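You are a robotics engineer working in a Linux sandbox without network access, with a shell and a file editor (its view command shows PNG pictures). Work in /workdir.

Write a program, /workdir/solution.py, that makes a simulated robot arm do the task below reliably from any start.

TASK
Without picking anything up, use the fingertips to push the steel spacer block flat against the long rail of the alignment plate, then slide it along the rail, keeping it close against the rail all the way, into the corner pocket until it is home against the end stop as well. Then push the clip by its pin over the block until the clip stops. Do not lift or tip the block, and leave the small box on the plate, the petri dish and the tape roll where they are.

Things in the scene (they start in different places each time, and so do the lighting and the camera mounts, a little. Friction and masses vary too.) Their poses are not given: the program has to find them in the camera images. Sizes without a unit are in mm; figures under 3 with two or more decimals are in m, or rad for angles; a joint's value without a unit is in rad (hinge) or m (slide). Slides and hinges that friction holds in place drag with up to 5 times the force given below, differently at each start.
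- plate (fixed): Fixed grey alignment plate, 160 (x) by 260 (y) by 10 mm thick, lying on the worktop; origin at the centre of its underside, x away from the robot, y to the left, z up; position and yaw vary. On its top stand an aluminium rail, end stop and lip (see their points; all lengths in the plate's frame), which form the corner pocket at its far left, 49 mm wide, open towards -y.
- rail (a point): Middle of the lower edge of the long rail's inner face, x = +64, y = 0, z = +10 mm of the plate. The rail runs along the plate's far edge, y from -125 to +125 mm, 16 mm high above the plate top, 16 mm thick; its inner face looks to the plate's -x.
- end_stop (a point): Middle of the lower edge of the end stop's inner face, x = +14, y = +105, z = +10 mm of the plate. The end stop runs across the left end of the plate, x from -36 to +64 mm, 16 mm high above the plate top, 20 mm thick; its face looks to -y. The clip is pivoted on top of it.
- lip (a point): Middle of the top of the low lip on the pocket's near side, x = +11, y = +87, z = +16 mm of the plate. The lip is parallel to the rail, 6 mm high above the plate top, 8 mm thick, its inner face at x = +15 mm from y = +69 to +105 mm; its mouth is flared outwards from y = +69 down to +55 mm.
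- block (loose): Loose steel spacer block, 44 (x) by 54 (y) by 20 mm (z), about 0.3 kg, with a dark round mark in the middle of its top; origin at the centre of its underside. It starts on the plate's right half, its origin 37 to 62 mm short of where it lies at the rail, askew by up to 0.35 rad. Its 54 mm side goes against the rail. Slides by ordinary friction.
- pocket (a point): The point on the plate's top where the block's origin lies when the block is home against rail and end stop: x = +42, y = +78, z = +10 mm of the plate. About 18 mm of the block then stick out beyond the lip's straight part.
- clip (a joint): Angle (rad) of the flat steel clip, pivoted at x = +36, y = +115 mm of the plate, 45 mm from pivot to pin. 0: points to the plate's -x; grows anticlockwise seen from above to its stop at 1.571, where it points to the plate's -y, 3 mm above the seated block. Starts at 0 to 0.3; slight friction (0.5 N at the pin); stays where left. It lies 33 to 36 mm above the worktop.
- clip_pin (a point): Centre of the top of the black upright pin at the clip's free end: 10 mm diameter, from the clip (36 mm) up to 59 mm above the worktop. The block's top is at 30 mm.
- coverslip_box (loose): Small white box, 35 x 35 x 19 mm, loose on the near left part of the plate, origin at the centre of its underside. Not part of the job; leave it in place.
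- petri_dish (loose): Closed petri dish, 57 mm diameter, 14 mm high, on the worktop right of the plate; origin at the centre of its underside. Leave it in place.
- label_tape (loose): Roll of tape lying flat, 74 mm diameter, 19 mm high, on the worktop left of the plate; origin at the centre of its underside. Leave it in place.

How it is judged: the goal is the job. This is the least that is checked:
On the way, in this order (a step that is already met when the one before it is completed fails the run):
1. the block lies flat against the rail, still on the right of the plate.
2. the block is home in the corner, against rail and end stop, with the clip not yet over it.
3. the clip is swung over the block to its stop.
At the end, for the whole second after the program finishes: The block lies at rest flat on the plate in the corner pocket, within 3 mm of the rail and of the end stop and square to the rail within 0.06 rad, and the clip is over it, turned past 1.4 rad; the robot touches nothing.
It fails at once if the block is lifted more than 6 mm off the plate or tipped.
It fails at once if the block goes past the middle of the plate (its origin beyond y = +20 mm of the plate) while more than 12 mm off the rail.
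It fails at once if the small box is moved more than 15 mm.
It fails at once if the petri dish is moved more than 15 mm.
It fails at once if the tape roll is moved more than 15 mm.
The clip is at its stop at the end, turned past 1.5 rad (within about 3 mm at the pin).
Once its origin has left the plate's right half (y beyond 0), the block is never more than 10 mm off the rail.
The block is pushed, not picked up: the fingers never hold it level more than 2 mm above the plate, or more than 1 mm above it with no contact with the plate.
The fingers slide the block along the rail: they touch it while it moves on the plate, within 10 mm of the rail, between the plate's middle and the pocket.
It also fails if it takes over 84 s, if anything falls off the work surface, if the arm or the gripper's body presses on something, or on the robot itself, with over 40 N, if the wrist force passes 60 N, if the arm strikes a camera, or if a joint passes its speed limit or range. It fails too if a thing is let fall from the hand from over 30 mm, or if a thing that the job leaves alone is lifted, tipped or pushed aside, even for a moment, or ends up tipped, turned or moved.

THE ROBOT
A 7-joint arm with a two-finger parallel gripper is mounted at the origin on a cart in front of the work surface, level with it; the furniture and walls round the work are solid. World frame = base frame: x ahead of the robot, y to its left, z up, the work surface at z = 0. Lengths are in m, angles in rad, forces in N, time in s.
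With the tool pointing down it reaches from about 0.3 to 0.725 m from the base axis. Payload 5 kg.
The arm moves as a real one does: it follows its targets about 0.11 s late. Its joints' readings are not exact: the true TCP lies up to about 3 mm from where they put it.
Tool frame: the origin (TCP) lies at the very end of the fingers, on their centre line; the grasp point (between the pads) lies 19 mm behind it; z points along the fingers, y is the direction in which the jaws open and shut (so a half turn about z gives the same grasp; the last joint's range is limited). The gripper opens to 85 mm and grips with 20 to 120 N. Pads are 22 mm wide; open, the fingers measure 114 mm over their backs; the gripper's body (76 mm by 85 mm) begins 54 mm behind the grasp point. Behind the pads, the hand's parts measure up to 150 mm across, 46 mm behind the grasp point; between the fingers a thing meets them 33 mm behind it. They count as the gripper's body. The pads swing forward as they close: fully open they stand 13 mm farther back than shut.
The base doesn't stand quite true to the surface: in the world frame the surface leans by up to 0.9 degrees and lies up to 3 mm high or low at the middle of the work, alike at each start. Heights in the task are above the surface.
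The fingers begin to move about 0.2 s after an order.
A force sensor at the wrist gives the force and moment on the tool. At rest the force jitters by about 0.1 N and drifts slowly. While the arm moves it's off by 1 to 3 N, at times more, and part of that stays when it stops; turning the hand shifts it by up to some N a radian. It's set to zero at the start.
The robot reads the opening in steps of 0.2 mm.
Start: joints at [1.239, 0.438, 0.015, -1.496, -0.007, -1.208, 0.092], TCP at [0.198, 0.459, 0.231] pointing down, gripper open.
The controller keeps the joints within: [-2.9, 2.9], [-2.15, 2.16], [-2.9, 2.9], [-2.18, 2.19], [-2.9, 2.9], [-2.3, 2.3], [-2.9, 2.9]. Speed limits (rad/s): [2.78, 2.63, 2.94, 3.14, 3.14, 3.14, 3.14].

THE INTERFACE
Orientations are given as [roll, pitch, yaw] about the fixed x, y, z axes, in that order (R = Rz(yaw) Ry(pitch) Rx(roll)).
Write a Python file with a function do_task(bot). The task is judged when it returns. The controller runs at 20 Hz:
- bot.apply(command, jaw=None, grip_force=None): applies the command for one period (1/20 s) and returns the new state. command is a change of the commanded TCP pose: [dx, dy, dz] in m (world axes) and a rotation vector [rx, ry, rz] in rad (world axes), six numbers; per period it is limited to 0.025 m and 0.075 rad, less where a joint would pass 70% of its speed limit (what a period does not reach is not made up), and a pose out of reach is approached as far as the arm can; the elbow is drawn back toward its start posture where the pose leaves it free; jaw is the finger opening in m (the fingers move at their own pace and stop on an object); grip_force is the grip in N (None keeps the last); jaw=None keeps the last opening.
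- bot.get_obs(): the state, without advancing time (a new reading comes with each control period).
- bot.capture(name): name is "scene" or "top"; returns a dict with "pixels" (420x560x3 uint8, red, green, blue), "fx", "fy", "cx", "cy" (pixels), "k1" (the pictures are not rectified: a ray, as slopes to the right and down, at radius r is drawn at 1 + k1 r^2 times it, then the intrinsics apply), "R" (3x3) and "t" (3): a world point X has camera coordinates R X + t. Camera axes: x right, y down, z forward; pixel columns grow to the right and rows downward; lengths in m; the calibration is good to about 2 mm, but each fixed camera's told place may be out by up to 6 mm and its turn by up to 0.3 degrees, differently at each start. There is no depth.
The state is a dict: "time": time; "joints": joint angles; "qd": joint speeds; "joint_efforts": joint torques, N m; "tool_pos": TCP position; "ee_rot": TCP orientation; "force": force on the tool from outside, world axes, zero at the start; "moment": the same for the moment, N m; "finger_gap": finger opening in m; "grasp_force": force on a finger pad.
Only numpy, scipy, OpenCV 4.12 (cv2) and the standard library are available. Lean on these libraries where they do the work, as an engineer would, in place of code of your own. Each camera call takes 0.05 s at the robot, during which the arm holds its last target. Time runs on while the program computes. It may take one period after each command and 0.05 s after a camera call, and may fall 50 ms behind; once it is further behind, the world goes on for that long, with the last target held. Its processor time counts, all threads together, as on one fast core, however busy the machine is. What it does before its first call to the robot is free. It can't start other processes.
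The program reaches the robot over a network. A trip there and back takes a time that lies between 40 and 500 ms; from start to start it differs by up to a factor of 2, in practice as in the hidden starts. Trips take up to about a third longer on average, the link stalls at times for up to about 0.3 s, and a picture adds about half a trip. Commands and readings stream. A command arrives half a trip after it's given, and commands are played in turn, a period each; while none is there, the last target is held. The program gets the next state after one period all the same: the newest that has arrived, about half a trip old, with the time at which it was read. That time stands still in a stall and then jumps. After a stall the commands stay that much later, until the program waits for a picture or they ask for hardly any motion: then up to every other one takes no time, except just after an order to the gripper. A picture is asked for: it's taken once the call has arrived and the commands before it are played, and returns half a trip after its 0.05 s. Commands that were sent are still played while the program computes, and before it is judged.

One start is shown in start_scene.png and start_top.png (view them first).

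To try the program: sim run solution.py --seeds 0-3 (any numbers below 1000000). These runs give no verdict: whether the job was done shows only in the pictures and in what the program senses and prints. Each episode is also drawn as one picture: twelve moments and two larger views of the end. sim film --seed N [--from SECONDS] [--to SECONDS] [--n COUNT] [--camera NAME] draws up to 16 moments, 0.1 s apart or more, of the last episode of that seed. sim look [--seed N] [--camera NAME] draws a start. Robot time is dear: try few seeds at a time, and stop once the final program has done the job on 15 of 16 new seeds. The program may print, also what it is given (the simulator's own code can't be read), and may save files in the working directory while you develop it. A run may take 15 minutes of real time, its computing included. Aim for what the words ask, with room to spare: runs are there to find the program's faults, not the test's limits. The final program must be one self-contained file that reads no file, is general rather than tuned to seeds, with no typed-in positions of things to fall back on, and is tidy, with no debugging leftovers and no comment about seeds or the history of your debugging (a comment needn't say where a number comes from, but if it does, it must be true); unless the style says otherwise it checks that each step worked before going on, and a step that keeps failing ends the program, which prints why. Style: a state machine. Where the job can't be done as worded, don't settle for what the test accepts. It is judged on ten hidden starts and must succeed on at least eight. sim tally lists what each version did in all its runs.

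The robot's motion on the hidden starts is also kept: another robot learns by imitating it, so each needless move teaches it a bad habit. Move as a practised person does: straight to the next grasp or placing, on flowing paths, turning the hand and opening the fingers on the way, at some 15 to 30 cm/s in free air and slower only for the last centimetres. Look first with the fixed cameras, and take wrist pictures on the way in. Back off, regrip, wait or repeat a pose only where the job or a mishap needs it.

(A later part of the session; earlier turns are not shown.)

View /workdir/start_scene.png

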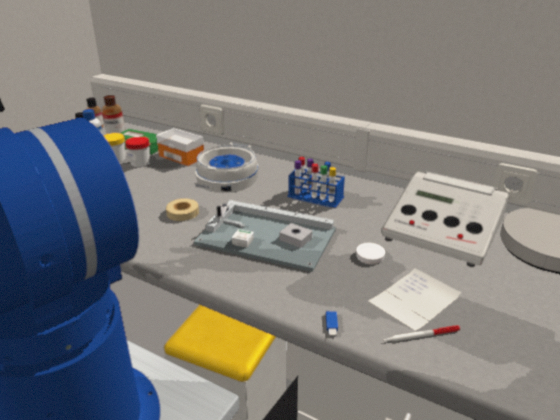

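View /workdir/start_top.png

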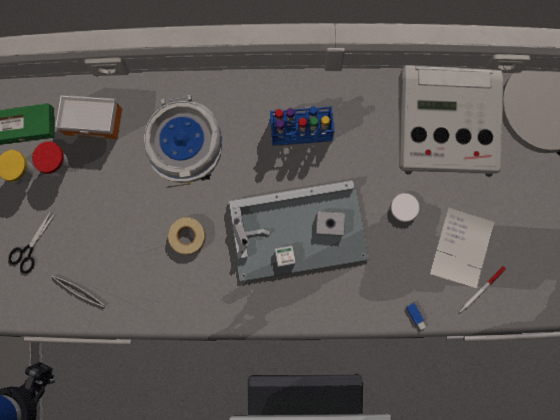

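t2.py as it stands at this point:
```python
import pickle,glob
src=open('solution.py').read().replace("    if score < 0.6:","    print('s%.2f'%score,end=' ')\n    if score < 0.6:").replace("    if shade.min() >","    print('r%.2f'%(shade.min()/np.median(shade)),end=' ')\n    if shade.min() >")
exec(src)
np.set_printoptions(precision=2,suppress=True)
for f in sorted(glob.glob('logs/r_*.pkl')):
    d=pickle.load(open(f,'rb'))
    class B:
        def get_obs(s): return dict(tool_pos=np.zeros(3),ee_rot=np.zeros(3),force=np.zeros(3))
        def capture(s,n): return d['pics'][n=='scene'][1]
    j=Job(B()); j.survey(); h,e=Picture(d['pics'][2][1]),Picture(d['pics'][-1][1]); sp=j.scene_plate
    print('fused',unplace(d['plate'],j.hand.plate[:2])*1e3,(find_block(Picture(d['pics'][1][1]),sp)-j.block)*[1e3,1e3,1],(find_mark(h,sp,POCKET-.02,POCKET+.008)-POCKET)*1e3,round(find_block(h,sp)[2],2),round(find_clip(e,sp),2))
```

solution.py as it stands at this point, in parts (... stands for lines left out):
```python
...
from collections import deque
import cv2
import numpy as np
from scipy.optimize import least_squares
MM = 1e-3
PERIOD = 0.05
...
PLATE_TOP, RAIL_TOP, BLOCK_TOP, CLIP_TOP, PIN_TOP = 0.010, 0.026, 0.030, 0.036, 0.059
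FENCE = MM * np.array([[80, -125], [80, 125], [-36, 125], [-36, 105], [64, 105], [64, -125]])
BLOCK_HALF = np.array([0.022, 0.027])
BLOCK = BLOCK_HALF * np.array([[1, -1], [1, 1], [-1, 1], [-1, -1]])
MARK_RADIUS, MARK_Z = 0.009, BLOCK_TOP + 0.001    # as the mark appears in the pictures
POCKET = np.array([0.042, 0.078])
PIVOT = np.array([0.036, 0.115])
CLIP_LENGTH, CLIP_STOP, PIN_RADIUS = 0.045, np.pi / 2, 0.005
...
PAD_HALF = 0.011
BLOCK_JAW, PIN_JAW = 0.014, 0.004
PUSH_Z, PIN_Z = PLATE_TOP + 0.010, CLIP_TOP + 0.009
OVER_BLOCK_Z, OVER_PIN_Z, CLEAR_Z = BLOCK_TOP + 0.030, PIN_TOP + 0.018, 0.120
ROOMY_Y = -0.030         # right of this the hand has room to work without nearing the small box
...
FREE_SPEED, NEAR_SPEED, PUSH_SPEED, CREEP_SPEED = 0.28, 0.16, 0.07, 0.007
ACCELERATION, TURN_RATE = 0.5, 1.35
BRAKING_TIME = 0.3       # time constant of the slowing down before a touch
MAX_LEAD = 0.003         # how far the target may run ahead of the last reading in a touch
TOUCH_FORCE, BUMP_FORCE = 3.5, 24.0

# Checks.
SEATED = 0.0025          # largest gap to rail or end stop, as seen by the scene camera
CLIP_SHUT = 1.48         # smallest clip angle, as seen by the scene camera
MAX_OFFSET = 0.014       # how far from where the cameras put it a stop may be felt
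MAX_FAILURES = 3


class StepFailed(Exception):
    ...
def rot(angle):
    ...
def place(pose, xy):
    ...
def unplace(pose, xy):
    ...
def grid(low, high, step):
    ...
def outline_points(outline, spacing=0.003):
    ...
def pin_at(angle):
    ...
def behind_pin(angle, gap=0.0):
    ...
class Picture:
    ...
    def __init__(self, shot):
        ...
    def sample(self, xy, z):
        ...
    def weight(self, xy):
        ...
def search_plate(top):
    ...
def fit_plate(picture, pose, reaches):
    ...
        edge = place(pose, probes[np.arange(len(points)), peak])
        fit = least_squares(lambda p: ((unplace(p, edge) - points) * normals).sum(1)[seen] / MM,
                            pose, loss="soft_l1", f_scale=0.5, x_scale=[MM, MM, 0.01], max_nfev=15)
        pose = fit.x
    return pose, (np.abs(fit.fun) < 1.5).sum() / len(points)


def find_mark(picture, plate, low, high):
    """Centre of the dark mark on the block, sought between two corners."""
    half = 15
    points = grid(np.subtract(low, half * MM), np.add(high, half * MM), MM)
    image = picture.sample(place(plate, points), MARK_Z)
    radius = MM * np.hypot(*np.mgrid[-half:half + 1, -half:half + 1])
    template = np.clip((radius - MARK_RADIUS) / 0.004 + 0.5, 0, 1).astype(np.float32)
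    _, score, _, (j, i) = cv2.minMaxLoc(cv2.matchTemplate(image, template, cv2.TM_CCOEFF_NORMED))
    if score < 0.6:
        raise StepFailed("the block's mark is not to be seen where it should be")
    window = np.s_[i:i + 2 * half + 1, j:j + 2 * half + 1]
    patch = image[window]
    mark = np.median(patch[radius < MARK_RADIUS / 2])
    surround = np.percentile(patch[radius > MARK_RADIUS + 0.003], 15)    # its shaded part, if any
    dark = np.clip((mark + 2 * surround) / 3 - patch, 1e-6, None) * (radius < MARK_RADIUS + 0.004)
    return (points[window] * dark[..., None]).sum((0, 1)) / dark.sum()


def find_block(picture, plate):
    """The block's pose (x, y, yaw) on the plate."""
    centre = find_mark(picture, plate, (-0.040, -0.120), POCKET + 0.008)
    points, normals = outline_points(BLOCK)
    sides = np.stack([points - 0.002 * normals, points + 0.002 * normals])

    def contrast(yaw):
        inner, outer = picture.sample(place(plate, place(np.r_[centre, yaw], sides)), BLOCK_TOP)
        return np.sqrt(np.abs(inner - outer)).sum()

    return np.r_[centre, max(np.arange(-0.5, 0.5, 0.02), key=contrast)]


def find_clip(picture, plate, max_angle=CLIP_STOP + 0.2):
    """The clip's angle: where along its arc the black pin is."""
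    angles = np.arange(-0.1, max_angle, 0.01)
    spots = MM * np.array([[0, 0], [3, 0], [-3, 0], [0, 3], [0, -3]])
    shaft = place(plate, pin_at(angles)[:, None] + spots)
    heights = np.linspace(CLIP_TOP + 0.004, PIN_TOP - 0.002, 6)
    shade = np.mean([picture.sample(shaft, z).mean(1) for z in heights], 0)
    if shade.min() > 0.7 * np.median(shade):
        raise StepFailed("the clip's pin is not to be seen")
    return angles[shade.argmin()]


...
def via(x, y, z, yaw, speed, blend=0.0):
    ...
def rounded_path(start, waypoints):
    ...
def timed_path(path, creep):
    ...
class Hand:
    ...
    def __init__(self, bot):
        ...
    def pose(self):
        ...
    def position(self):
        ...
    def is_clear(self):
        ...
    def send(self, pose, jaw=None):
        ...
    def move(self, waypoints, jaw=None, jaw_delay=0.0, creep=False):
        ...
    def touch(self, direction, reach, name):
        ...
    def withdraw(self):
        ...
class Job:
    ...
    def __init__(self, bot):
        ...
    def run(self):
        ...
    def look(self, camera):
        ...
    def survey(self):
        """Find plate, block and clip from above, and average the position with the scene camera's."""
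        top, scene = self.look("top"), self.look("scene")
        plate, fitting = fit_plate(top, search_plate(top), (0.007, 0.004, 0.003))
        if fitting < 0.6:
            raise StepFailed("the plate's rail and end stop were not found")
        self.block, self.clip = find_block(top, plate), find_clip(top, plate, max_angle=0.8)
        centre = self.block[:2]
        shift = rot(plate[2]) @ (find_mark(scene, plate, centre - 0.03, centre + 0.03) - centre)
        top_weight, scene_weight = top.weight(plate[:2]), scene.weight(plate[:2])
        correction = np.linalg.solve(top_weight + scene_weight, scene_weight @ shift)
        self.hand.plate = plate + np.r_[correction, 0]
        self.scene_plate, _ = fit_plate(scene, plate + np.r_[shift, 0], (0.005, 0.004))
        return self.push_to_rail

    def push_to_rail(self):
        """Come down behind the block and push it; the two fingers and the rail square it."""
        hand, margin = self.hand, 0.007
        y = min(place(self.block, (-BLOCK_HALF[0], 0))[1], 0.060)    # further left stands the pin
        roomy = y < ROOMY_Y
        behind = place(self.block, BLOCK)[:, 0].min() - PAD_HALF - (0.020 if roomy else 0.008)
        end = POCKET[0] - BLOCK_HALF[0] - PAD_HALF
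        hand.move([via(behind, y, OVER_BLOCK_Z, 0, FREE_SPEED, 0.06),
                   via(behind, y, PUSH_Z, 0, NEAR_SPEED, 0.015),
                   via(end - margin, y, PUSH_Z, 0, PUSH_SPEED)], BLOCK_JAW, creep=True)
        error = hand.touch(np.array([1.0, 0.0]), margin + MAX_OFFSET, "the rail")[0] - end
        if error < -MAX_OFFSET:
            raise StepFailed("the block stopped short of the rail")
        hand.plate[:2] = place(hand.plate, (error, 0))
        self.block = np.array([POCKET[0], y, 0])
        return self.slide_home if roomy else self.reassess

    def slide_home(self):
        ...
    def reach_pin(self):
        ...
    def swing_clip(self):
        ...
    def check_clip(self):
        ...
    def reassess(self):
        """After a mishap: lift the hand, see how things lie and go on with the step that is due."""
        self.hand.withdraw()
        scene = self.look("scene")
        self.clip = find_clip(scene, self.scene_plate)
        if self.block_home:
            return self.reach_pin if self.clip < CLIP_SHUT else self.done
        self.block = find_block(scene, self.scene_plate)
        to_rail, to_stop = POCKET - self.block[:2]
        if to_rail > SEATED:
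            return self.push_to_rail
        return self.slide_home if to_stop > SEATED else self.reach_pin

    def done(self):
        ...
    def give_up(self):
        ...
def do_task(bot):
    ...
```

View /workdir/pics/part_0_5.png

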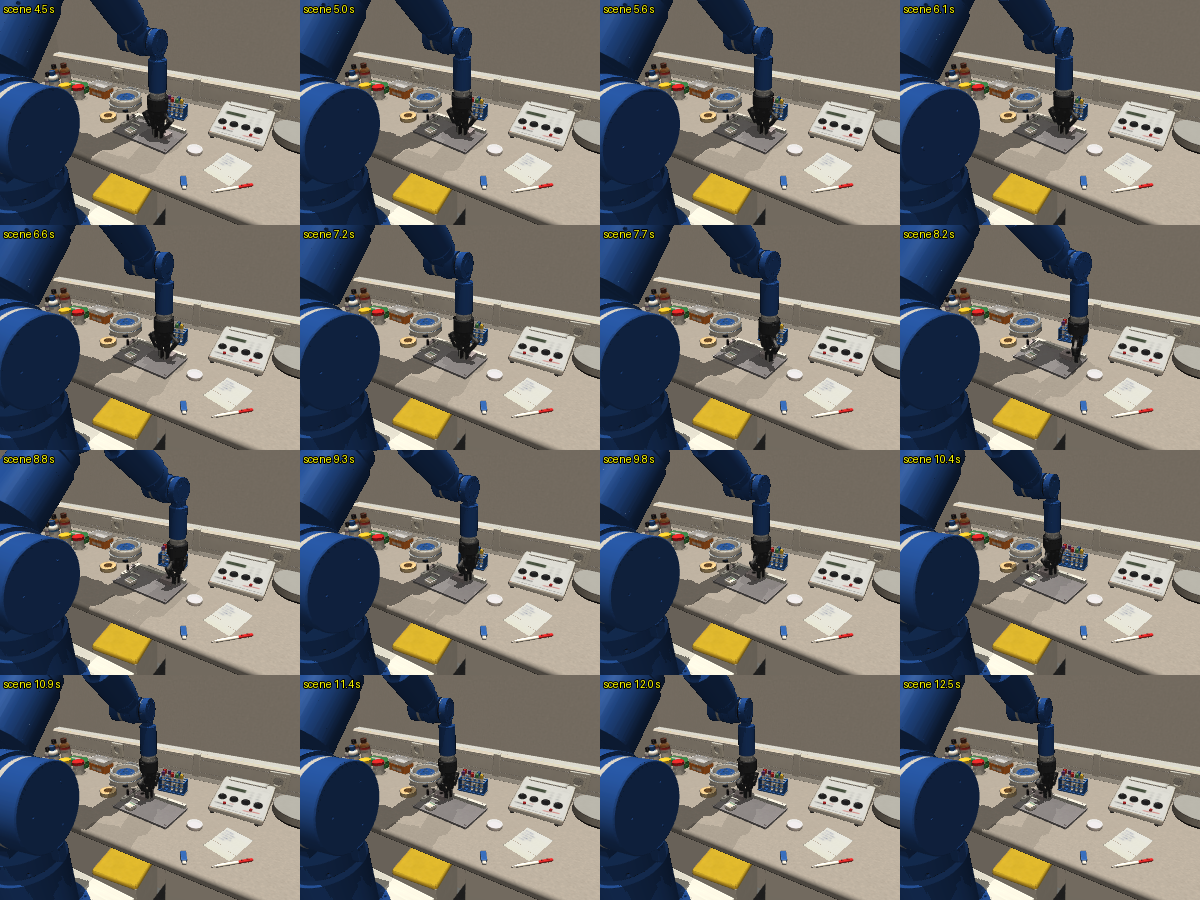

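```bash
cd /workdir; sed -i 's/if score < 0.6:/if score < 0.5:/; s/shade.min() > 0.7 \*/shade.min() > 0.8 */' solution.py
cat > f0.py <<'E'

_fb=find_block
def find_block(p,pl):
    b=_fb(p,pl); print('   block seen',np.round(b*[1e3,1e3,1],2)); return b
E
cat > f1.py <<'E'
def _fault(j,b):
    h=j.hand; s0=h.send; done=set()
    def send(p,jaw=None):
        s0(p,jaw)
        if 1 not in done and p[2]<.022 and p[0]>.03 and p[1]>-.025: done.add(1); raise StepFailed('INJECTED mid slide')
        if 2 not in done and j.block_home and p[3]>-.7: done.add(2); raise StepFailed('INJECTED mid clip')
    h.send=send
E
cat > f2.py <<'E'
def _fault(j,b):
    h=j.hand; t0=h.touch; s0=h.send; st={'n':0}
    def touch(d,r,n):
        st['n']+=1
        if st['n']==1:
            for i in range(8): s0(h.pose)
            return h.position+[.007,0]
        return t0(d,r,n)
    def send(p,jaw=None):
        p=p.copy()
        if st['n']==0: p[0]=min(p[0],.004)
        if st['n'] in(1,2) and p[2]<.03: p[0]=min(p[0],.036)
        s0(p,jaw)
    h.touch=touch; h.send=send
E
cat solution.py tail.py f0.py f1.py > dev1.py; cat solution.py tail.py f0.py f2.py > dev2.py; sim run dev1.py --seeds 8-9; sim run dev2.py --seeds 5
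```

```text
seed 8: stopped at 12.68 s: the force at the wrist passed 60 N (12.68 s)
  peaks (forces smoothed over 0.04 s; joint_speed as a share of its limit): {'wrist_N': 75.41, 'joint_speed': 0.42}
  printed:
       block seen [  2.38 -68.01  -0.08]
       the rail t 5.9 creep 1.35 [  6.9 -66. ]
    slide_home failed: INJECTED mid slide
       block seen [-31.39  84.22  -0.3 ]
    logs/r_3081_55293.pkl
seed 9: ran (24.18 s)
  peaks (forces smoothed over 0.04 s; joint_speed as a share of its limit): {'wrist_N': 28.93, 'joint_speed': 0.43}
  printed:
       block seen [ -1.55 -52.09   0.3 ]
       the rail t 5.7 creep 0.70 [  3.5 -58.5]
    slide_home failed: INJECTED mid slide
       block seen [41.63 16.3   0.  ]
       the end stop t 13.8 creep 1.25 [40.1 38.2]
    swing_clip failed: INJECTED mid clip
       the clip's stop t 21.4 creep 0.95 [20.3 71.1]
    Done: the block is home and the clip is at its stop.
    logs/r_3702_55301.pkl
seed 8 drawn, picture: /workdir/pics/film_22_8.png
seed 9 drawn, picture: /workdir/pics/film_22_9.png
2 run
seed 5: ran (18.53 s)
  peaks (forces smoothed over 0.04 s; joint_speed as a share of its limit): {'wrist_N': 14.98, 'joint_speed': 0.42}
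  printed:
       block seen [-17.59 -67.67  -0.32]
       the end stop t 11.2 creep 1.65 [35.9 41.3]
       the clip's stop t 15.9 creep 0.90 [20.6 71.5]
    Done: the block is home and the clip is at its stop.
    logs/r_3380_55059.pkl
seed 5 drawn, picture: /workdir/pics/film_23_5.png
1 run
```

```bash
cd /workdir; python3 - <<'E'
import pickle
from solution import *
T=[]
for f in ('r_3081_55293','r_3702_55301','r_3380_55059'):
    d=pickle.load(open(f'logs/{f}.pkl','rb')); s=d['pics'][2][1]; sp=d['sp']
    X=s['R']@np.r_[place(sp,(10,20)*np.array(MM)),.04]+s['t']; u=(X[:2]/X[2]*s['fx']+[s['cx'],s['cy']]).astype(int)
    T.append(cv2.resize(s['pixels'][u[1]-60:u[1]+50,u[0]-70:u[0]+70,::-1],None,fx=4,fy=4,interpolation=cv2.INTER_CUBIC))
print(find_block(Picture(s),sp))
cv2.imwrite('pics/a.png',np.hstack(T))
E
```

View /workdir/pics/a.png

```text
[3.96366829e-02 7.76249373e-02 4.44089210e-16]
```

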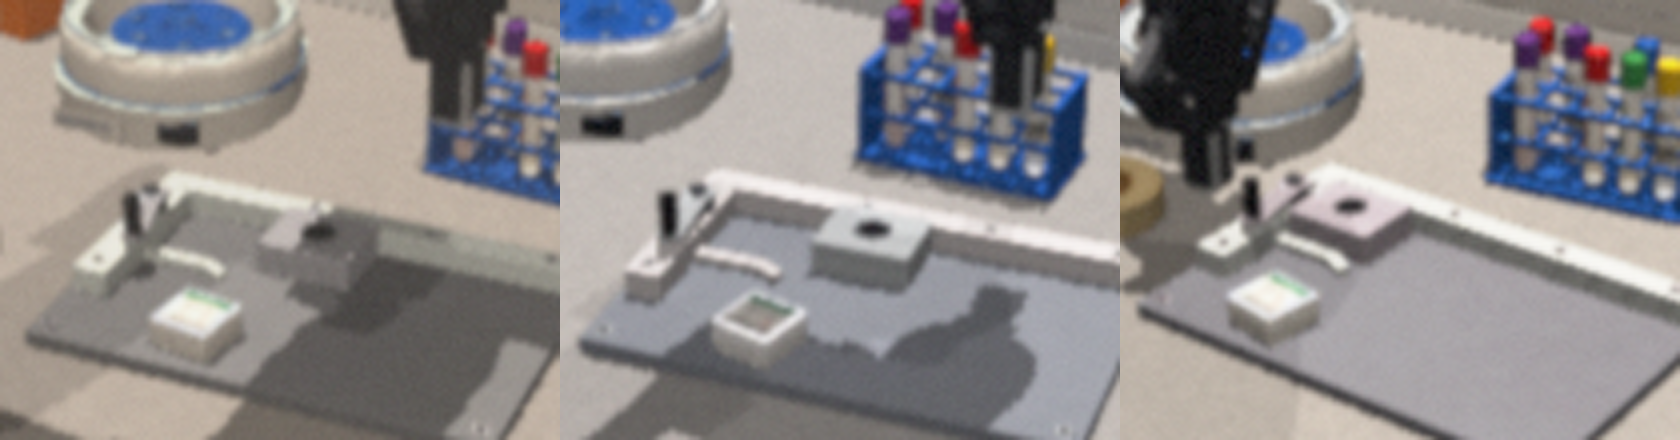

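```bash
cd /workdir; python3 - <<'E'
s=open('solution.py').read()
def R(a,b):
    global s
    assert s.count(a)==1,a
    s=s.replace(a,b)
a=s.index("def find_mark("); b=s.index("    points, normals = outline_points(BLOCK)")
s=s[:a]+'''def find_mark(picture, plate, low, high):
    """Centre of the dark mark on the block, sought between two corners.

    The whole core of the mark is darker than all of a ring round it, which a shadow's is not.
    """
    half = 16
    points = grid(np.subtract(low, half * MM), np.add(high, half * MM), MM)
    image = cv2.GaussianBlur(np.maximum(picture.sample(place(plate, points), MARK_Z), 5), (0, 0), 1.5)
    radius = MM * np.hypot(*np.mgrid[-half:half + 1, -half:half + 1])
    core = cv2.dilate(image, np.uint8(radius < MARK_RADIUS / 2))
    ring = cv2.erode(image, np.uint8(np.abs(radius - MARK_RADIUS - 0.006) < MM))
    _, contrast, _, (j, i) = cv2.minMaxLoc((ring / core)[half:-half, half:-half])
    if contrast < 1.2:
        raise StepFailed("the block's mark is not to be seen where it should be")
    window = np.s_[i:i + 2 * half + 1, j:j + 2 * half + 1]
    level = (core + ring)[i + half, j + half] / 2
    dark = np.clip(level - image[window], 0, None) * (radius < MARK_RADIUS + 0.005)
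    return (points[window] * dark[..., None]).sum((0, 1)) / dark.sum()


def find_block(picture, plate, low, high):
    """The block's pose (x, y, yaw) on the plate, sought between two corners."""
    centre = find_mark(picture, plate, low, high)
'''+s[b:]
R('''        self.block, self.clip = find_block(top, plate), find_clip(top, plate, max_angle=0.8)
''','''        self.block = find_block(top, plate, (-0.040, -0.120), (POCKET[0], 0))
        self.clip = find_clip(top, plate, max_angle=0.8)
''')
R('''        self.block = find_block(scene, self.scene_plate)
        to_rail, to_stop = POCKET - self.block[:2]
''','''        block = find_block(scene, self.scene_plate, self.block[:2] - 0.020, POCKET + 0.008)
        to_rail, to_stop = POCKET - block[:2]
        if block[1] > ROOMY_Y and to_rail > 0.010:
            raise StepFailed("the block has strayed too near the small box to get behind it")
        self.block = block
''')
R("SEATED = 0.0025","SEATED = 0.002 ")
open('solution.py','w').write(s)
E
cat > t2.py <<'E'
import pickle,glob
src=open('solution.py').read().replace("    if contrast < 1.2:","    print('s%.2f'%contrast,end=' ')\n    if contrast < 1.2:").replace("    if shade.min() >","    print('r%.2f'%(shade.min()/np.median(shade)),end=' ')\n    if shade.min() >")
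exec(src)
np.set_printoptions(precision=2,suppress=True)
for f in sorted(glob.glob('logs/r_*.pkl')):
    d=pickle.load(open(f,'rb'))
    class B:
        def get_obs(s): return dict(tool_pos=np.zeros(3),ee_rot=np.zeros(3),force=np.zeros(3))
        def capture(s,n): return d['pics'][n=='scene'][1]
    j=Job(B()); j.survey(); h,e=Picture(d['pics'][2][1]),Picture(d['pics'][-1][1]); sp=j.scene_plate
    b=find_block(h,sp,j.block[:2]-.02,POCKET+.008)
    try: find_mark(h,sp,(-.04,-.12),(.05,-.02))
    except StepFailed: pass
    print('fused',unplace(d['plate'],j.hand.plate[:2])*1e3,'start',j.block*[1e3,1e3,1],'home',(b[:2]-POCKET)*1e3,round(b[2],2),round(find_clip(e,sp),2))
E
python3 t2.py
```

```text
s3.35 r0.29 s2.30 s2.22 s1.00 r0.51 fused [ 1.05 -0.49] start [  2.83 -60.75   0.  ] home [-0.18  0.01] 0.0 1.57
s4.01 r0.29 s2.32 s1.64 s1.00 r0.40 fused [2.13 0.  ] start [  2.37 -68.02  -0.08] home [ -0.18 -64.5 ] -0.04 0.28
s3.71 r0.20 s2.51 s2.18 s0.99 r0.30 fused [-0.33  1.39] start [-11.31 -66.71  -0.06] home [-0.    0.53] 0.02 1.56
s2.74 r0.36 s2.83 s2.41 s1.01 r0.37 fused [-0.04 -2.26] start [-17.31 -67.15  -0.24] home [0.39 0.33] -0.02 1.55
s3.49 r0.31 s2.70 s2.20 s1.01 r0.37 fused [-0.07 -1.34] start [-17.6  -67.68  -0.32] home [-2.55 -0.25] 0.0 1.56
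s3.76 r0.21 s2.33 s2.27 s1.00 r0.38 fused [-4.42 -0.27] start [  4.66 -68.46   0.02] home [0.59 0.29] -0.02 1.57
s3.37 r0.26 s2.78 s2.48 s1.00 r0.24 fused [5.52 1.79] start [ -1.55 -52.11   0.3 ] home [ -0.31 -61.7 ] -0.02 1.56
s4.26 r0.23 s2.10 s2.01 s1.00 r0.43 fused [ 3.36 -2.92] start [  4.89 -59.17   0.14] home [ 0.25 -0.05] -0.02 1.58
s2.82 r0.37 s2.46 s2.27 s1.00 r0.36 fused [3.35 0.74] start [  4.95 -61.26  -0.12] home [ 0.03 -0.02] 0.0 1.57
s4.15 r0.39 s2.55 s1.57 s0.99 r0.26 fused [2.51 2.67] start [ -2.57 -76.67  -0.2 ] home [-1.5   0.48] 0.12 1.6
```

```bash
cd /workdir; sed -i 's/SEATED = 0.002 /SEATED = 0.0025/; s/hand, margin = self.hand, 0.007/hand, margin = self.hand, 0.008/' solution.py
sed -i 's/find_block(p,pl)/find_block(p,pl,*a)/; s/_fb(p,pl)/_fb(p,pl,*a)/' f0.py; sed -i 's/\[.007,0\]/[.008,0]/; s/min(p\[0\],.004)/min(p[0],.003)/; s/min(p\[0\],.036)/min(p[0],.0345)/' f2.py
cat solution.py tail.py f0.py f1.py > dev1.py; cat solution.py tail.py f0.py f2.py > dev2.py; sim run dev1.py --seeds 8; sim run dev2.py --seeds 5; sim tally | tail -5
```

```text
seed 8: ran (25.57 s)
  peaks (forces smoothed over 0.04 s; joint_speed as a share of its limit): {'wrist_N': 19.04, 'joint_speed': 0.42}
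  printed:
       block seen [  2.37 -68.02  -0.08]
       the rail t 6.1 creep 1.60 [  6.8 -66. ]
    slide_home failed: INJECTED mid slide
       block seen [ 4.181e+01  1.304e+01 -4.000e-02]
       the end stop t 15.4 creep 2.20 [40.3 42.9]
    swing_clip failed: INJECTED mid clip
       the clip's stop t 22.8 creep 1.00 [20.4 71.4]
    Done: the block is home and the clip is at its stop.
    logs/r_3081_55293.pkl
seed 8 drawn, picture: /workdir/pics/film_24_8.png
1 run
seed 5: ran (26.22 s)
  peaks (forces smoothed over 0.04 s; joint_speed as a share of its limit): {'wrist_N': 20.79, 'joint_speed': 0.42}
  printed:
       block seen [-17.6  -67.68  -0.32]
       the end stop t 11.1 creep 1.65 [34.4 41.3]
    reach_pin failed: the block is [3.3 0.2] mm from home
       block seen [3.873e+01 7.759e+01 2.000e-02]
       the rail t 17.9 creep 1.50 [ 8.7 60.4]
       block seen [40.26 78.57  0.08]
       the clip's stop t 23.6 creep 0.80 [20.9 71.4]
    Done: the block is home and the clip is at its stop.
    logs/r_3380_55059.pkl
seed 5 drawn, picture: /workdir/pics/film_25_5.png
1 run
version 6, dev1.py: 2 runs, on seeds 8-9; peak wrist force 75 N, highest fall 0 mm, largest shift of a thing to be left alone 0 mm
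version 7, dev2.py: 1 runs, on seeds 5; peak wrist force 15 N, highest fall 0 mm, largest shift of a thing to be left alone 0 mm
version 8, dev1.py: 1 runs, on seeds 8; peak wrist force 19 N, highest fall 0 mm, largest shift of a thing to be left alone 0 mm
version 9, dev2.py: 1 runs, on seeds 5; peak wrist force 21 N, highest fall 0 mm, largest shift of a thing to be left alone 0 mm
The program as it stands hasn't run.
```

```bash
cd /workdir; python3 - <<'E'
s=open('solution.py').read()
def R(a,b):
    global s
    assert s.count(a)==1,a
    s=s.replace(a,b)
R('''        y = min(place(self.block, (-BLOCK_HALF[0], 0))[1], 0.060)    # further left stands the pin
''','''        middle = place(self.block, (-BLOCK_HALF[0], 0))[1]
        y = min(middle, 0.066)    # further left stands the pin
''')
R('''        self.block = np.array([POCKET[0], y, 0])
        return self.slide_home if roomy else self.reassess
''','''        self.block = np.array([POCKET[0], middle, 0])
        if not roomy:
            hand.withdraw()
        return self.slide_home
''')
open('solution.py','w').write(s)
E
cat solution.py tail.py f0.py f2.py > dev2.py; sim run dev2.py --seeds 5; python3 - <<'E'
import pickle
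from solution import *
d=pickle.load(open('logs/r_3380_55059.pkl','rb'))
for n,s in d['pics'][2:-1]: p=Picture(s); print(find_block(p,d['sp'],POCKET-.02,POCKET+.008).round(4),find_clip(p,d['sp']))
E
sed -n 200,420p solution.py
```

```text
seed 5: ran (29.99 s)
  peaks (forces smoothed over 0.04 s; joint_speed as a share of its limit): {'wrist_N': 21.67, 'joint_speed': 0.42}
  printed:
       block seen [-17.6  -67.68  -0.32]
       the end stop t 11.1 creep 1.65 [34.4 41.3]
    reach_pin failed: the block is [3.3 0.2] mm from home
       block seen [3.873e+01 7.759e+01 2.000e-02]
       the rail t 17.9 creep 1.50 [ 8.7 66.4]
       the end stop t 22.5 creep 1.35 [40.4 40. ]
       the clip's stop t 27.3 creep 0.95 [21. 71.]
    Done: the block is home and the clip is at its stop.
    logs/r_3380_55059.pkl
seed 5 drawn, picture: /workdir/pics/film_26_5.png
1 run
[0.0387 0.0778 0.    ] 0.16999999999999985
[0.0387 0.0776 0.02  ] 0.16999999999999985
[0.0417 0.0777 0.    ] 0.16999999999999985
    return angles[shade.argmin()]


# ---------------------------------------------------------------- motion

def via(x, y, z, yaw, speed, blend=0.0):
    """A waypoint: hand pose, top speed on the way there, and how early its corner is cut."""
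    return np.array([x, y, z, yaw, speed, blend])


def rounded_path(start, waypoints):
    """Closely spaced rows (x, y, z, yaw, top speed) along the waypoints, with round corners."""
    corners = np.vstack([start, np.array(waypoints)[:, :4]])
    legs = np.diff(corners, axis=0)
    lengths = np.maximum(np.linalg.norm(legs[:, :3], axis=1), 1e-6)
    rows, here = [], start
    for k, (*_, speed, blend) in enumerate(waypoints):
        corner = leave = corners[k + 1]
        rejoin = None
        if k + 1 < len(waypoints):
            leave = corner - legs[k] * min(blend / lengths[k], 0.5)
            rejoin = corner + legs[k + 1] * min(blend / lengths[k + 1], 0.5)
        u = np.linspace(0, 1, int(np.linalg.norm((leave - here)[:3]) / MM) + 3)[:-1, None]
        rows.append(np.c_[here + u * (leave - here), np.full(len(u), speed)])
        if rejoin is not None:
            u = np.linspace(0, 1, 40)[:-1, None]
            bend = (1 - u) ** 2 * leave + 2 * u * (1 - u) * corner + u ** 2 * rejoin
            rows.append(np.c_[bend, speed + u * (waypoints[k + 1][4] - speed)])
            here = rejoin
    path = np.vstack(rows + [np.r_[corners[-1], waypoints[-1][4]]])
    moves = np.linalg.norm(np.diff(path[:, :3], axis=0), axis=1) > 1e-9
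    return path[np.r_[moves, True]]


def timed_path(path, creep):
    """One pose per period along a path, from rest to rest or, with creep, to creeping speed."""
    steps = np.diff(path[:, :4], axis=0)
    ds = np.linalg.norm(steps[:, :3], axis=1)
    s = np.r_[0, np.cumsum(ds)]
    bending = np.linalg.norm(np.diff(steps[:, :3] / ds[:, None], axis=0), axis=1)
    curvature = np.r_[0, 2 * bending / (ds[1:] + ds[:-1]), 0]
    turning = np.r_[np.abs(steps[:, 3]) / ds, 0]
    speed = np.min([path[:, 4], np.sqrt(ACCELERATION / (curvature + 1e-9)),
                    TURN_RATE / (turning + 1e-9)], axis=0)
    speed[0] = 0
    if creep:
        speed = np.minimum(speed, CREEP_SPEED + (s[-1] - s) / BRAKING_TIME)
    else:
        speed[-1] = 0
    ramp = 2 * ACCELERATION * s
    squared = np.minimum.accumulate(speed ** 2 - ramp) + ramp
    squared = np.minimum.accumulate((squared + ramp)[::-1])[::-1] - ramp
    speed = np.sqrt(np.maximum(squared, 0))
    time = np.r_[0, np.cumsum(2 * ds / (speed[1:] + speed[:-1]))]
    ticks = np.linspace(0, time[-1], int(np.ceil(time[-1] / PERIOD)) + 1)[1:]
    return np.column_stack([np.interp(ticks, time, column) for column in path[:, :4].T])


class Hand:
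    """Moves the downward-pointing hand; poses are (x, y, z, yaw) in the plate's frame."""

    def __init__(self, bot):
        self.bot = bot
        self.state = bot.get_obs()
        self.target = np.r_[self.state["tool_pos"], self.state["ee_rot"][2]]
        self.plate = np.zeros(3)
        self.heading = np.zeros(3)    # direction of the last commanded step, in the world
        self.forces = deque([self.state["force"]], maxlen=8)

    @property
    def pose(self):
        """The commanded pose."""
        x, y, z, yaw = self.target
        return np.r_[unplace(self.plate, (x, y)), z, yaw - self.plate[2]]

    @property
    def position(self):
        """The latest reading of the fingertips' (x, y)."""
        return unplace(self.plate, self.state["tool_pos"][:2])

    @property
    def is_clear(self):
        return self.target[2] > CLEAR_Z - MM

    def send(self, pose, jaw=None):
        """Command a pose for one period."""
        target = np.r_[place(self.plate, pose[:2]), pose[2], pose[3] + self.plate[2]]
        change, self.target = target - self.target, target
        distance = np.linalg.norm(change[:3])
        if distance > 1e-6:
            self.heading = change[:3] / distance
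        self.state = self.bot.apply(np.r_[change[:3], 0, 0, change[3]], jaw=jaw)
        self.forces.append(self.state["force"])

    def move(self, waypoints, jaw=None, jaw_delay=0.0, creep=False):
        """Follow the waypoints in one flowing motion, and break off at an obstacle."""
        origin = self.state["tool_pos"]
        for k, pose in enumerate(timed_path(rounded_path(self.pose, waypoints), creep)):
            self.send(pose, jaw if k * PERIOD >= jaw_delay else None)
            # Readings come late: until they show the hand under way, their force is the last touch's.
            under_way = np.linalg.norm(self.state["tool_pos"] - origin) > 0.003
            if under_way and -self.state["force"] @ self.heading > BUMP_FORCE:
                raise StepFailed("the fingers met something on their way")

    def touch(self, direction, reach, name):
        """Creep on until the push meets a stop; returns where the fingertips then are."""
        against = -rot(self.plate[2]) @ direction
        sliding_force = np.median(self.forces, axis=0)[:2] @ against
        start = self.pose
        travel, held = 0.0, 0
        while True:
            reached = (self.position - start[:2]) @ direction
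            # Readings from before the creep began are rougher, as the arm is still braking.
            threshold = TOUCH_FORCE if reached > 0 else 2 * TOUCH_FORCE
            if self.state["force"][:2] @ against - sliding_force > threshold:
                return self.position
            if reached > reach or held * PERIOD > 2:
                raise StepFailed(f"{name} was not felt where it should be")
            step = np.clip(max(reached, 0) + MAX_LEAD - travel, 0, CREEP_SPEED * PERIOD)
            held = held + 1 if step < 0.02 * MM else 0
            travel += step
            self.send(start + np.r_[travel * direction, 0, 0])

    def withdraw(self):
        """Back off from whatever the fingers touch and rise out of the scene camera's way."""
        if not self.is_clear:
            _, _, z, yaw = self.pose
            back = self.position - 0.010 * self.heading[:2] @ rot(self.plate[2])
            self.move([via(*back, z + 0.004, yaw, NEAR_SPEED, 0.01),
                       via(*back, CLEAR_Z, yaw, FREE_SPEED)])


# ---------------------------------------------------------------- the job

class Job:
    """The state machine: each state is a method that returns the next state, or None at the end."""

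    def __init__(self, bot):
        self.bot = bot
        self.hand = Hand(bot)
        self.scene_plate = None    # the plate's world pose as the scene camera has it
        self.block = None          # (x, y, yaw) on the plate
        self.clip = None           # angle
        self.block_home = False

    def run(self):
        state, failures = self.survey, 0
        while state is not None:
            try:
                state = state()
            except StepFailed as why:
                failures += 1
                print(f"{state.__name__} failed: {why}")
                if state == self.give_up:
                    state = None
                elif failures == MAX_FAILURES:
                    state = self.give_up
                else:
                    state = self.survey if self.scene_plate is None else self.reassess

    def look(self, camera):
        return Picture(self.bot.capture(camera))

    def survey(self):
        """Find plate, block and clip from above, and average the position with the scene camera's."""
        top, scene = self.look("top"), self.look("scene")
        plate, fitting = fit_plate(top, search_plate(top), (0.007, 0.004, 0.003))
        if fitting < 0.6:
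            raise StepFailed("the plate's rail and end stop were not found")
        self.block = find_block(top, plate, (-0.040, -0.120), (POCKET[0], 0))
        self.clip = find_clip(top, plate, max_angle=0.8)
        centre = self.block[:2]
        shift = rot(plate[2]) @ (find_mark(scene, plate, centre - 0.03, centre + 0.03) - centre)
        top_weight, scene_weight = top.weight(plate[:2]), scene.weight(plate[:2])
        correction = np.linalg.solve(top_weight + scene_weight, scene_weight @ shift)
        self.hand.plate = plate + np.r_[correction, 0]
        self.scene_plate, _ = fit_plate(scene, plate + np.r_[shift, 0], (0.005, 0.004))
        return self.push_to_rail

    def push_to_rail(self):
        """Come down behind the block and push it; the two fingers and the rail square it."""
        hand, margin = self.hand, 0.008
        middle = place(self.block, (-BLOCK_HALF[0], 0))[1]
        y = min(middle, 0.066)    # further left stands the pin
        roomy = y < ROOMY_Y
        behind = place(self.block, BLOCK)[:, 0].min() - PAD_HALF - (0.020 if roomy else 0.008)
        end = POCKET[0] - BLOCK_HALF[0] - PAD_HALF
        hand.move([via(behind, y, OVER_BLOCK_Z, 0, FREE_SPEED, 0.06),
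                   via(behind, y, PUSH_Z, 0, NEAR_SPEED, 0.015),
                   via(end - margin, y, PUSH_Z, 0, PUSH_SPEED)], BLOCK_JAW, creep=True)
        error = hand.touch(np.array([1.0, 0.0]), margin + MAX_OFFSET, "the rail")[0] - end
        if error < -MAX_OFFSET:
            raise StepFailed("the block stopped short of the rail")
        hand.plate[:2] = place(hand.plate, (error, 0))
        self.block = np.array([POCKET[0], middle, 0])
        if not roomy:
            hand.withdraw()
        return self.slide_home

    def slide_home(self):
        """Get behind the block's right end and slide it home, bearing towards the rail all the way."""
        hand, margin, yaw = self.hand, 0.007, -np.pi / 2
        first = np.array([POCKET[0] - 0.008, self.block[1] - BLOCK_HALF[1] - PAD_HALF - 0.026])
        end = np.array([POCKET[0] - 0.002, POCKET[1] - BLOCK_HALF[1] - PAD_HALF])
        direction = (end - first) / np.linalg.norm(end - first)
        if hand.is_clear:
            way_in = [via(*first, OVER_BLOCK_Z, yaw, FREE_SPEED, 0.03)]
        else:
            x, y = hand.pose[:2] - (0.020, 0)
            way_in = [via(x, y, PUSH_Z + 0.005, 0, NEAR_SPEED, 0.03),
                      via(x, first[1], PUSH_Z + 0.005, 0.62 * yaw, NEAR_SPEED, 0.03)]
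        hand.move(way_in + [via(*first, PUSH_Z, yaw, NEAR_SPEED, 0.014),
                            via(*(end - margin * direction), PUSH_Z, yaw, PUSH_SPEED)],
                  BLOCK_JAW, creep=True)
        error = hand.touch(direction, margin + MAX_OFFSET, "the end stop")[1] - end[1]
        if error < -MAX_OFFSET:
            raise StepFailed("the block stopped short of the end stop")
        hand.plate[:2] = place(hand.plate, (0, error))
        return self.reach_pin

    def reach_pin(self):
```

```bash
cd /workdir; sim run solution.py --seeds 100-107
```

```text
seed 100: ran (19.87 s)
  peaks (forces smoothed over 0.04 s; joint_speed as a share of its limit): {'wrist_N': 22.25, 'joint_speed': 0.42}
  printed:
    Done: the block is home and the clip is at its stop.
seed 101: ran (19.02 s, 0.07 s of it while the program computed)
  peaks (forces smoothed over 0.04 s; joint_speed as a share of its limit): {'wrist_N': 18.16, 'joint_speed': 0.42}
  printed:
    Done: the block is home and the clip is at its stop.
seed 102: ran (17.97 s, 0.07 s of it while the program computed)
  peaks (forces smoothed over 0.04 s; joint_speed as a share of its limit): {'wrist_N': 21.95, 'joint_speed': 0.41}
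  printed:
    Done: the block is home and the clip is at its stop.
seed 103: ran (19.98 s)
  peaks (forces smoothed over 0.04 s; joint_speed as a share of its limit): {'wrist_N': 16.61, 'joint_speed': 0.43}
  printed:
    Done: the block is home and the clip is at its stop.
seed 104: ran (21.0 s)
  peaks (forces smoothed over 0.04 s; joint_speed as a share of its limit): {'wrist_N': 17.72, 'joint_speed': 0.4}
  printed:
    Done: the block is home and the clip is at its stop.
seed 105: ran (17.38 s)
  peaks (forces smoothed over 0.04 s; joint_speed as a share of its limit): {'wrist_N': 26.96, 'joint_speed': 0.41}
  printed:
    Done: the block is home and the clip is at its stop.
seed 106: ran (21.37 s)
  peaks (forces smoothed over 0.04 s; joint_speed as a share of its limit): {'wrist_N': 16.22, 'joint_speed': 0.42}
  printed:
    Done: the block is home and the clip is at its stop.
seed 107: ran (21.37 s)
  peaks (forces smoothed over 0.04 s; joint_speed as a share of its limit): {'wrist_N': 15.87, 'joint_speed': 0.42}
  printed:
    Done: the block is home and the clip is at its stop.
seed 100 drawn, picture: /workdir/pics/film_34_100.png
seed 101 drawn, picture: /workdir/pics/film_34_101.png
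seed 102 drawn, picture: /workdir/pics/film_34_102.png
seed 103 drawn, picture: /workdir/pics/film_34_103.png
seed 104 drawn, picture: /workdir/pics/film_34_104.png
seed 105 drawn, picture: /workdir/pics/film_34_105.png
seed 106 drawn, picture: /workdir/pics/film_34_106.png
seed 107 drawn, picture: /workdir/pics/film_34_107.png
8 run
```

```bash
cd /workdir; sim run solution.py --seeds 108-115 | grep -v drawn; sim tally | tail -3; python3 - <<'E'
import cv2,glob,numpy as np
T=[]
for s in range(100,116):
    im=cv2.imread(glob.glob(f'pics/film_*_{s}.png')[0])[850:1000,770:1000]
    im=cv2.resize(im,None,fx=2,fy=2,interpolation=cv2.INTER_CUBIC); cv2.putText(im,str(s),(5,20),0,.7,(0,255,255),2); T.append(im)
cv2.imwrite('pics/a.png',np.vstack([np.hstack(T[i:i+4]) for i in range(0,16,4)]))
E
```

View /workdir/pics/a.png

```text
seed 108: ran (21.95 s, 0.07 s of it while the program computed)
  peaks (forces smoothed over 0.04 s; joint_speed as a share of its limit): {'wrist_N': 19.54, 'joint_speed': 0.42}
  printed:
    Done: the block is home and the clip is at its stop.
seed 109: ran (20.8 s)
  peaks (forces smoothed over 0.04 s; joint_speed as a share of its limit): {'wrist_N': 19.33, 'joint_speed': 0.41}
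  printed:
    Done: the block is home and the clip is at its stop.
seed 110: ran (21.28 s, 0.12 s of it while the program computed)
  peaks (forces smoothed over 0.04 s; joint_speed as a share of its limit): {'wrist_N': 19.06, 'joint_speed': 0.41}
  printed:
    Done: the block is home and the clip is at its stop.
seed 111: ran (20.83 s, 0.08 s of it while the program computed)
  peaks (forces smoothed over 0.04 s; joint_speed as a share of its limit): {'wrist_N': 19.19, 'joint_speed': 0.42}
  printed:
    Done: the block is home and the clip is at its stop.
seed 112: ran (19.03 s)
  peaks (forces smoothed over 0.04 s; joint_speed as a share of its limit): {'wrist_N': 18.76, 'joint_speed': 0.4}
  printed:
    Done: the block is home and the clip is at its stop.
seed 113: ran (18.19 s)
  peaks (forces smoothed over 0.04 s; joint_speed as a share of its limit): {'wrist_N': 21.36, 'joint_speed': 0.42}
  printed:
    Done: the block is home and the clip is at its stop.
seed 114: ran (19.91 s)
  peaks (forces smoothed over 0.04 s; joint_speed as a share of its limit): {'wrist_N': 14.93, 'joint_speed': 0.42}
  printed:
    Done: the block is home and the clip is at its stop.
seed 115: ran (22.53 s)
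  peaks (forces smoothed over 0.04 s; joint_speed as a share of its limit): {'wrist_N': 16.57, 'joint_speed': 0.42}
  printed:
    Done: the block is home and the clip is at its stop.
8 run
version 9, dev2.py: 1 runs, on seeds 5; peak wrist force 21 N, highest fall 0 mm, largest shift of a thing to be left alone 0 mm
version 10, dev2.py: 1 runs, on seeds 5; peak wrist force 22 N, highest fall 0 mm, largest shift of a thing to be left alone 0 mm
version 11, solution.py as it stands: 16 runs, on seeds 100-115; peak wrist force 27 N, highest fall 0 mm, largest shift of a thing to be left alone 0 mm
```

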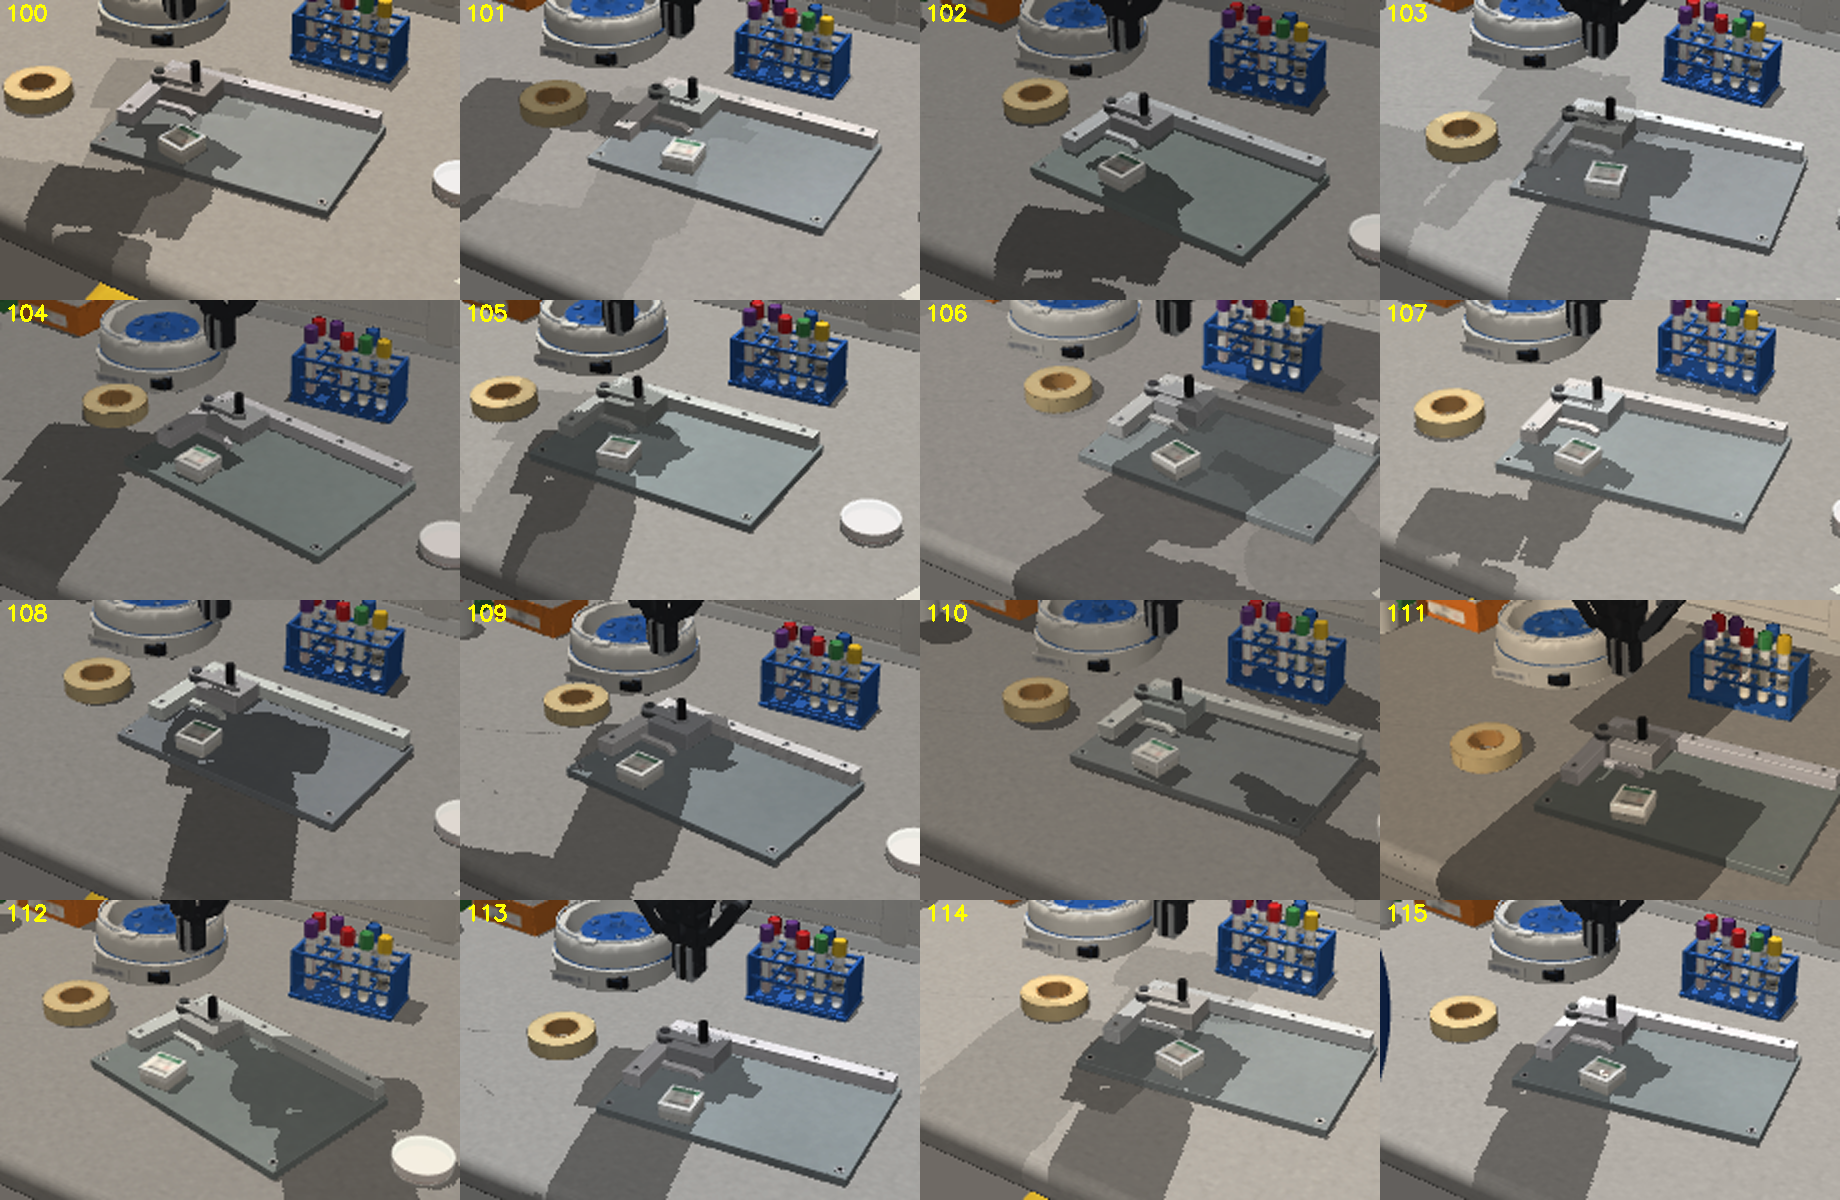

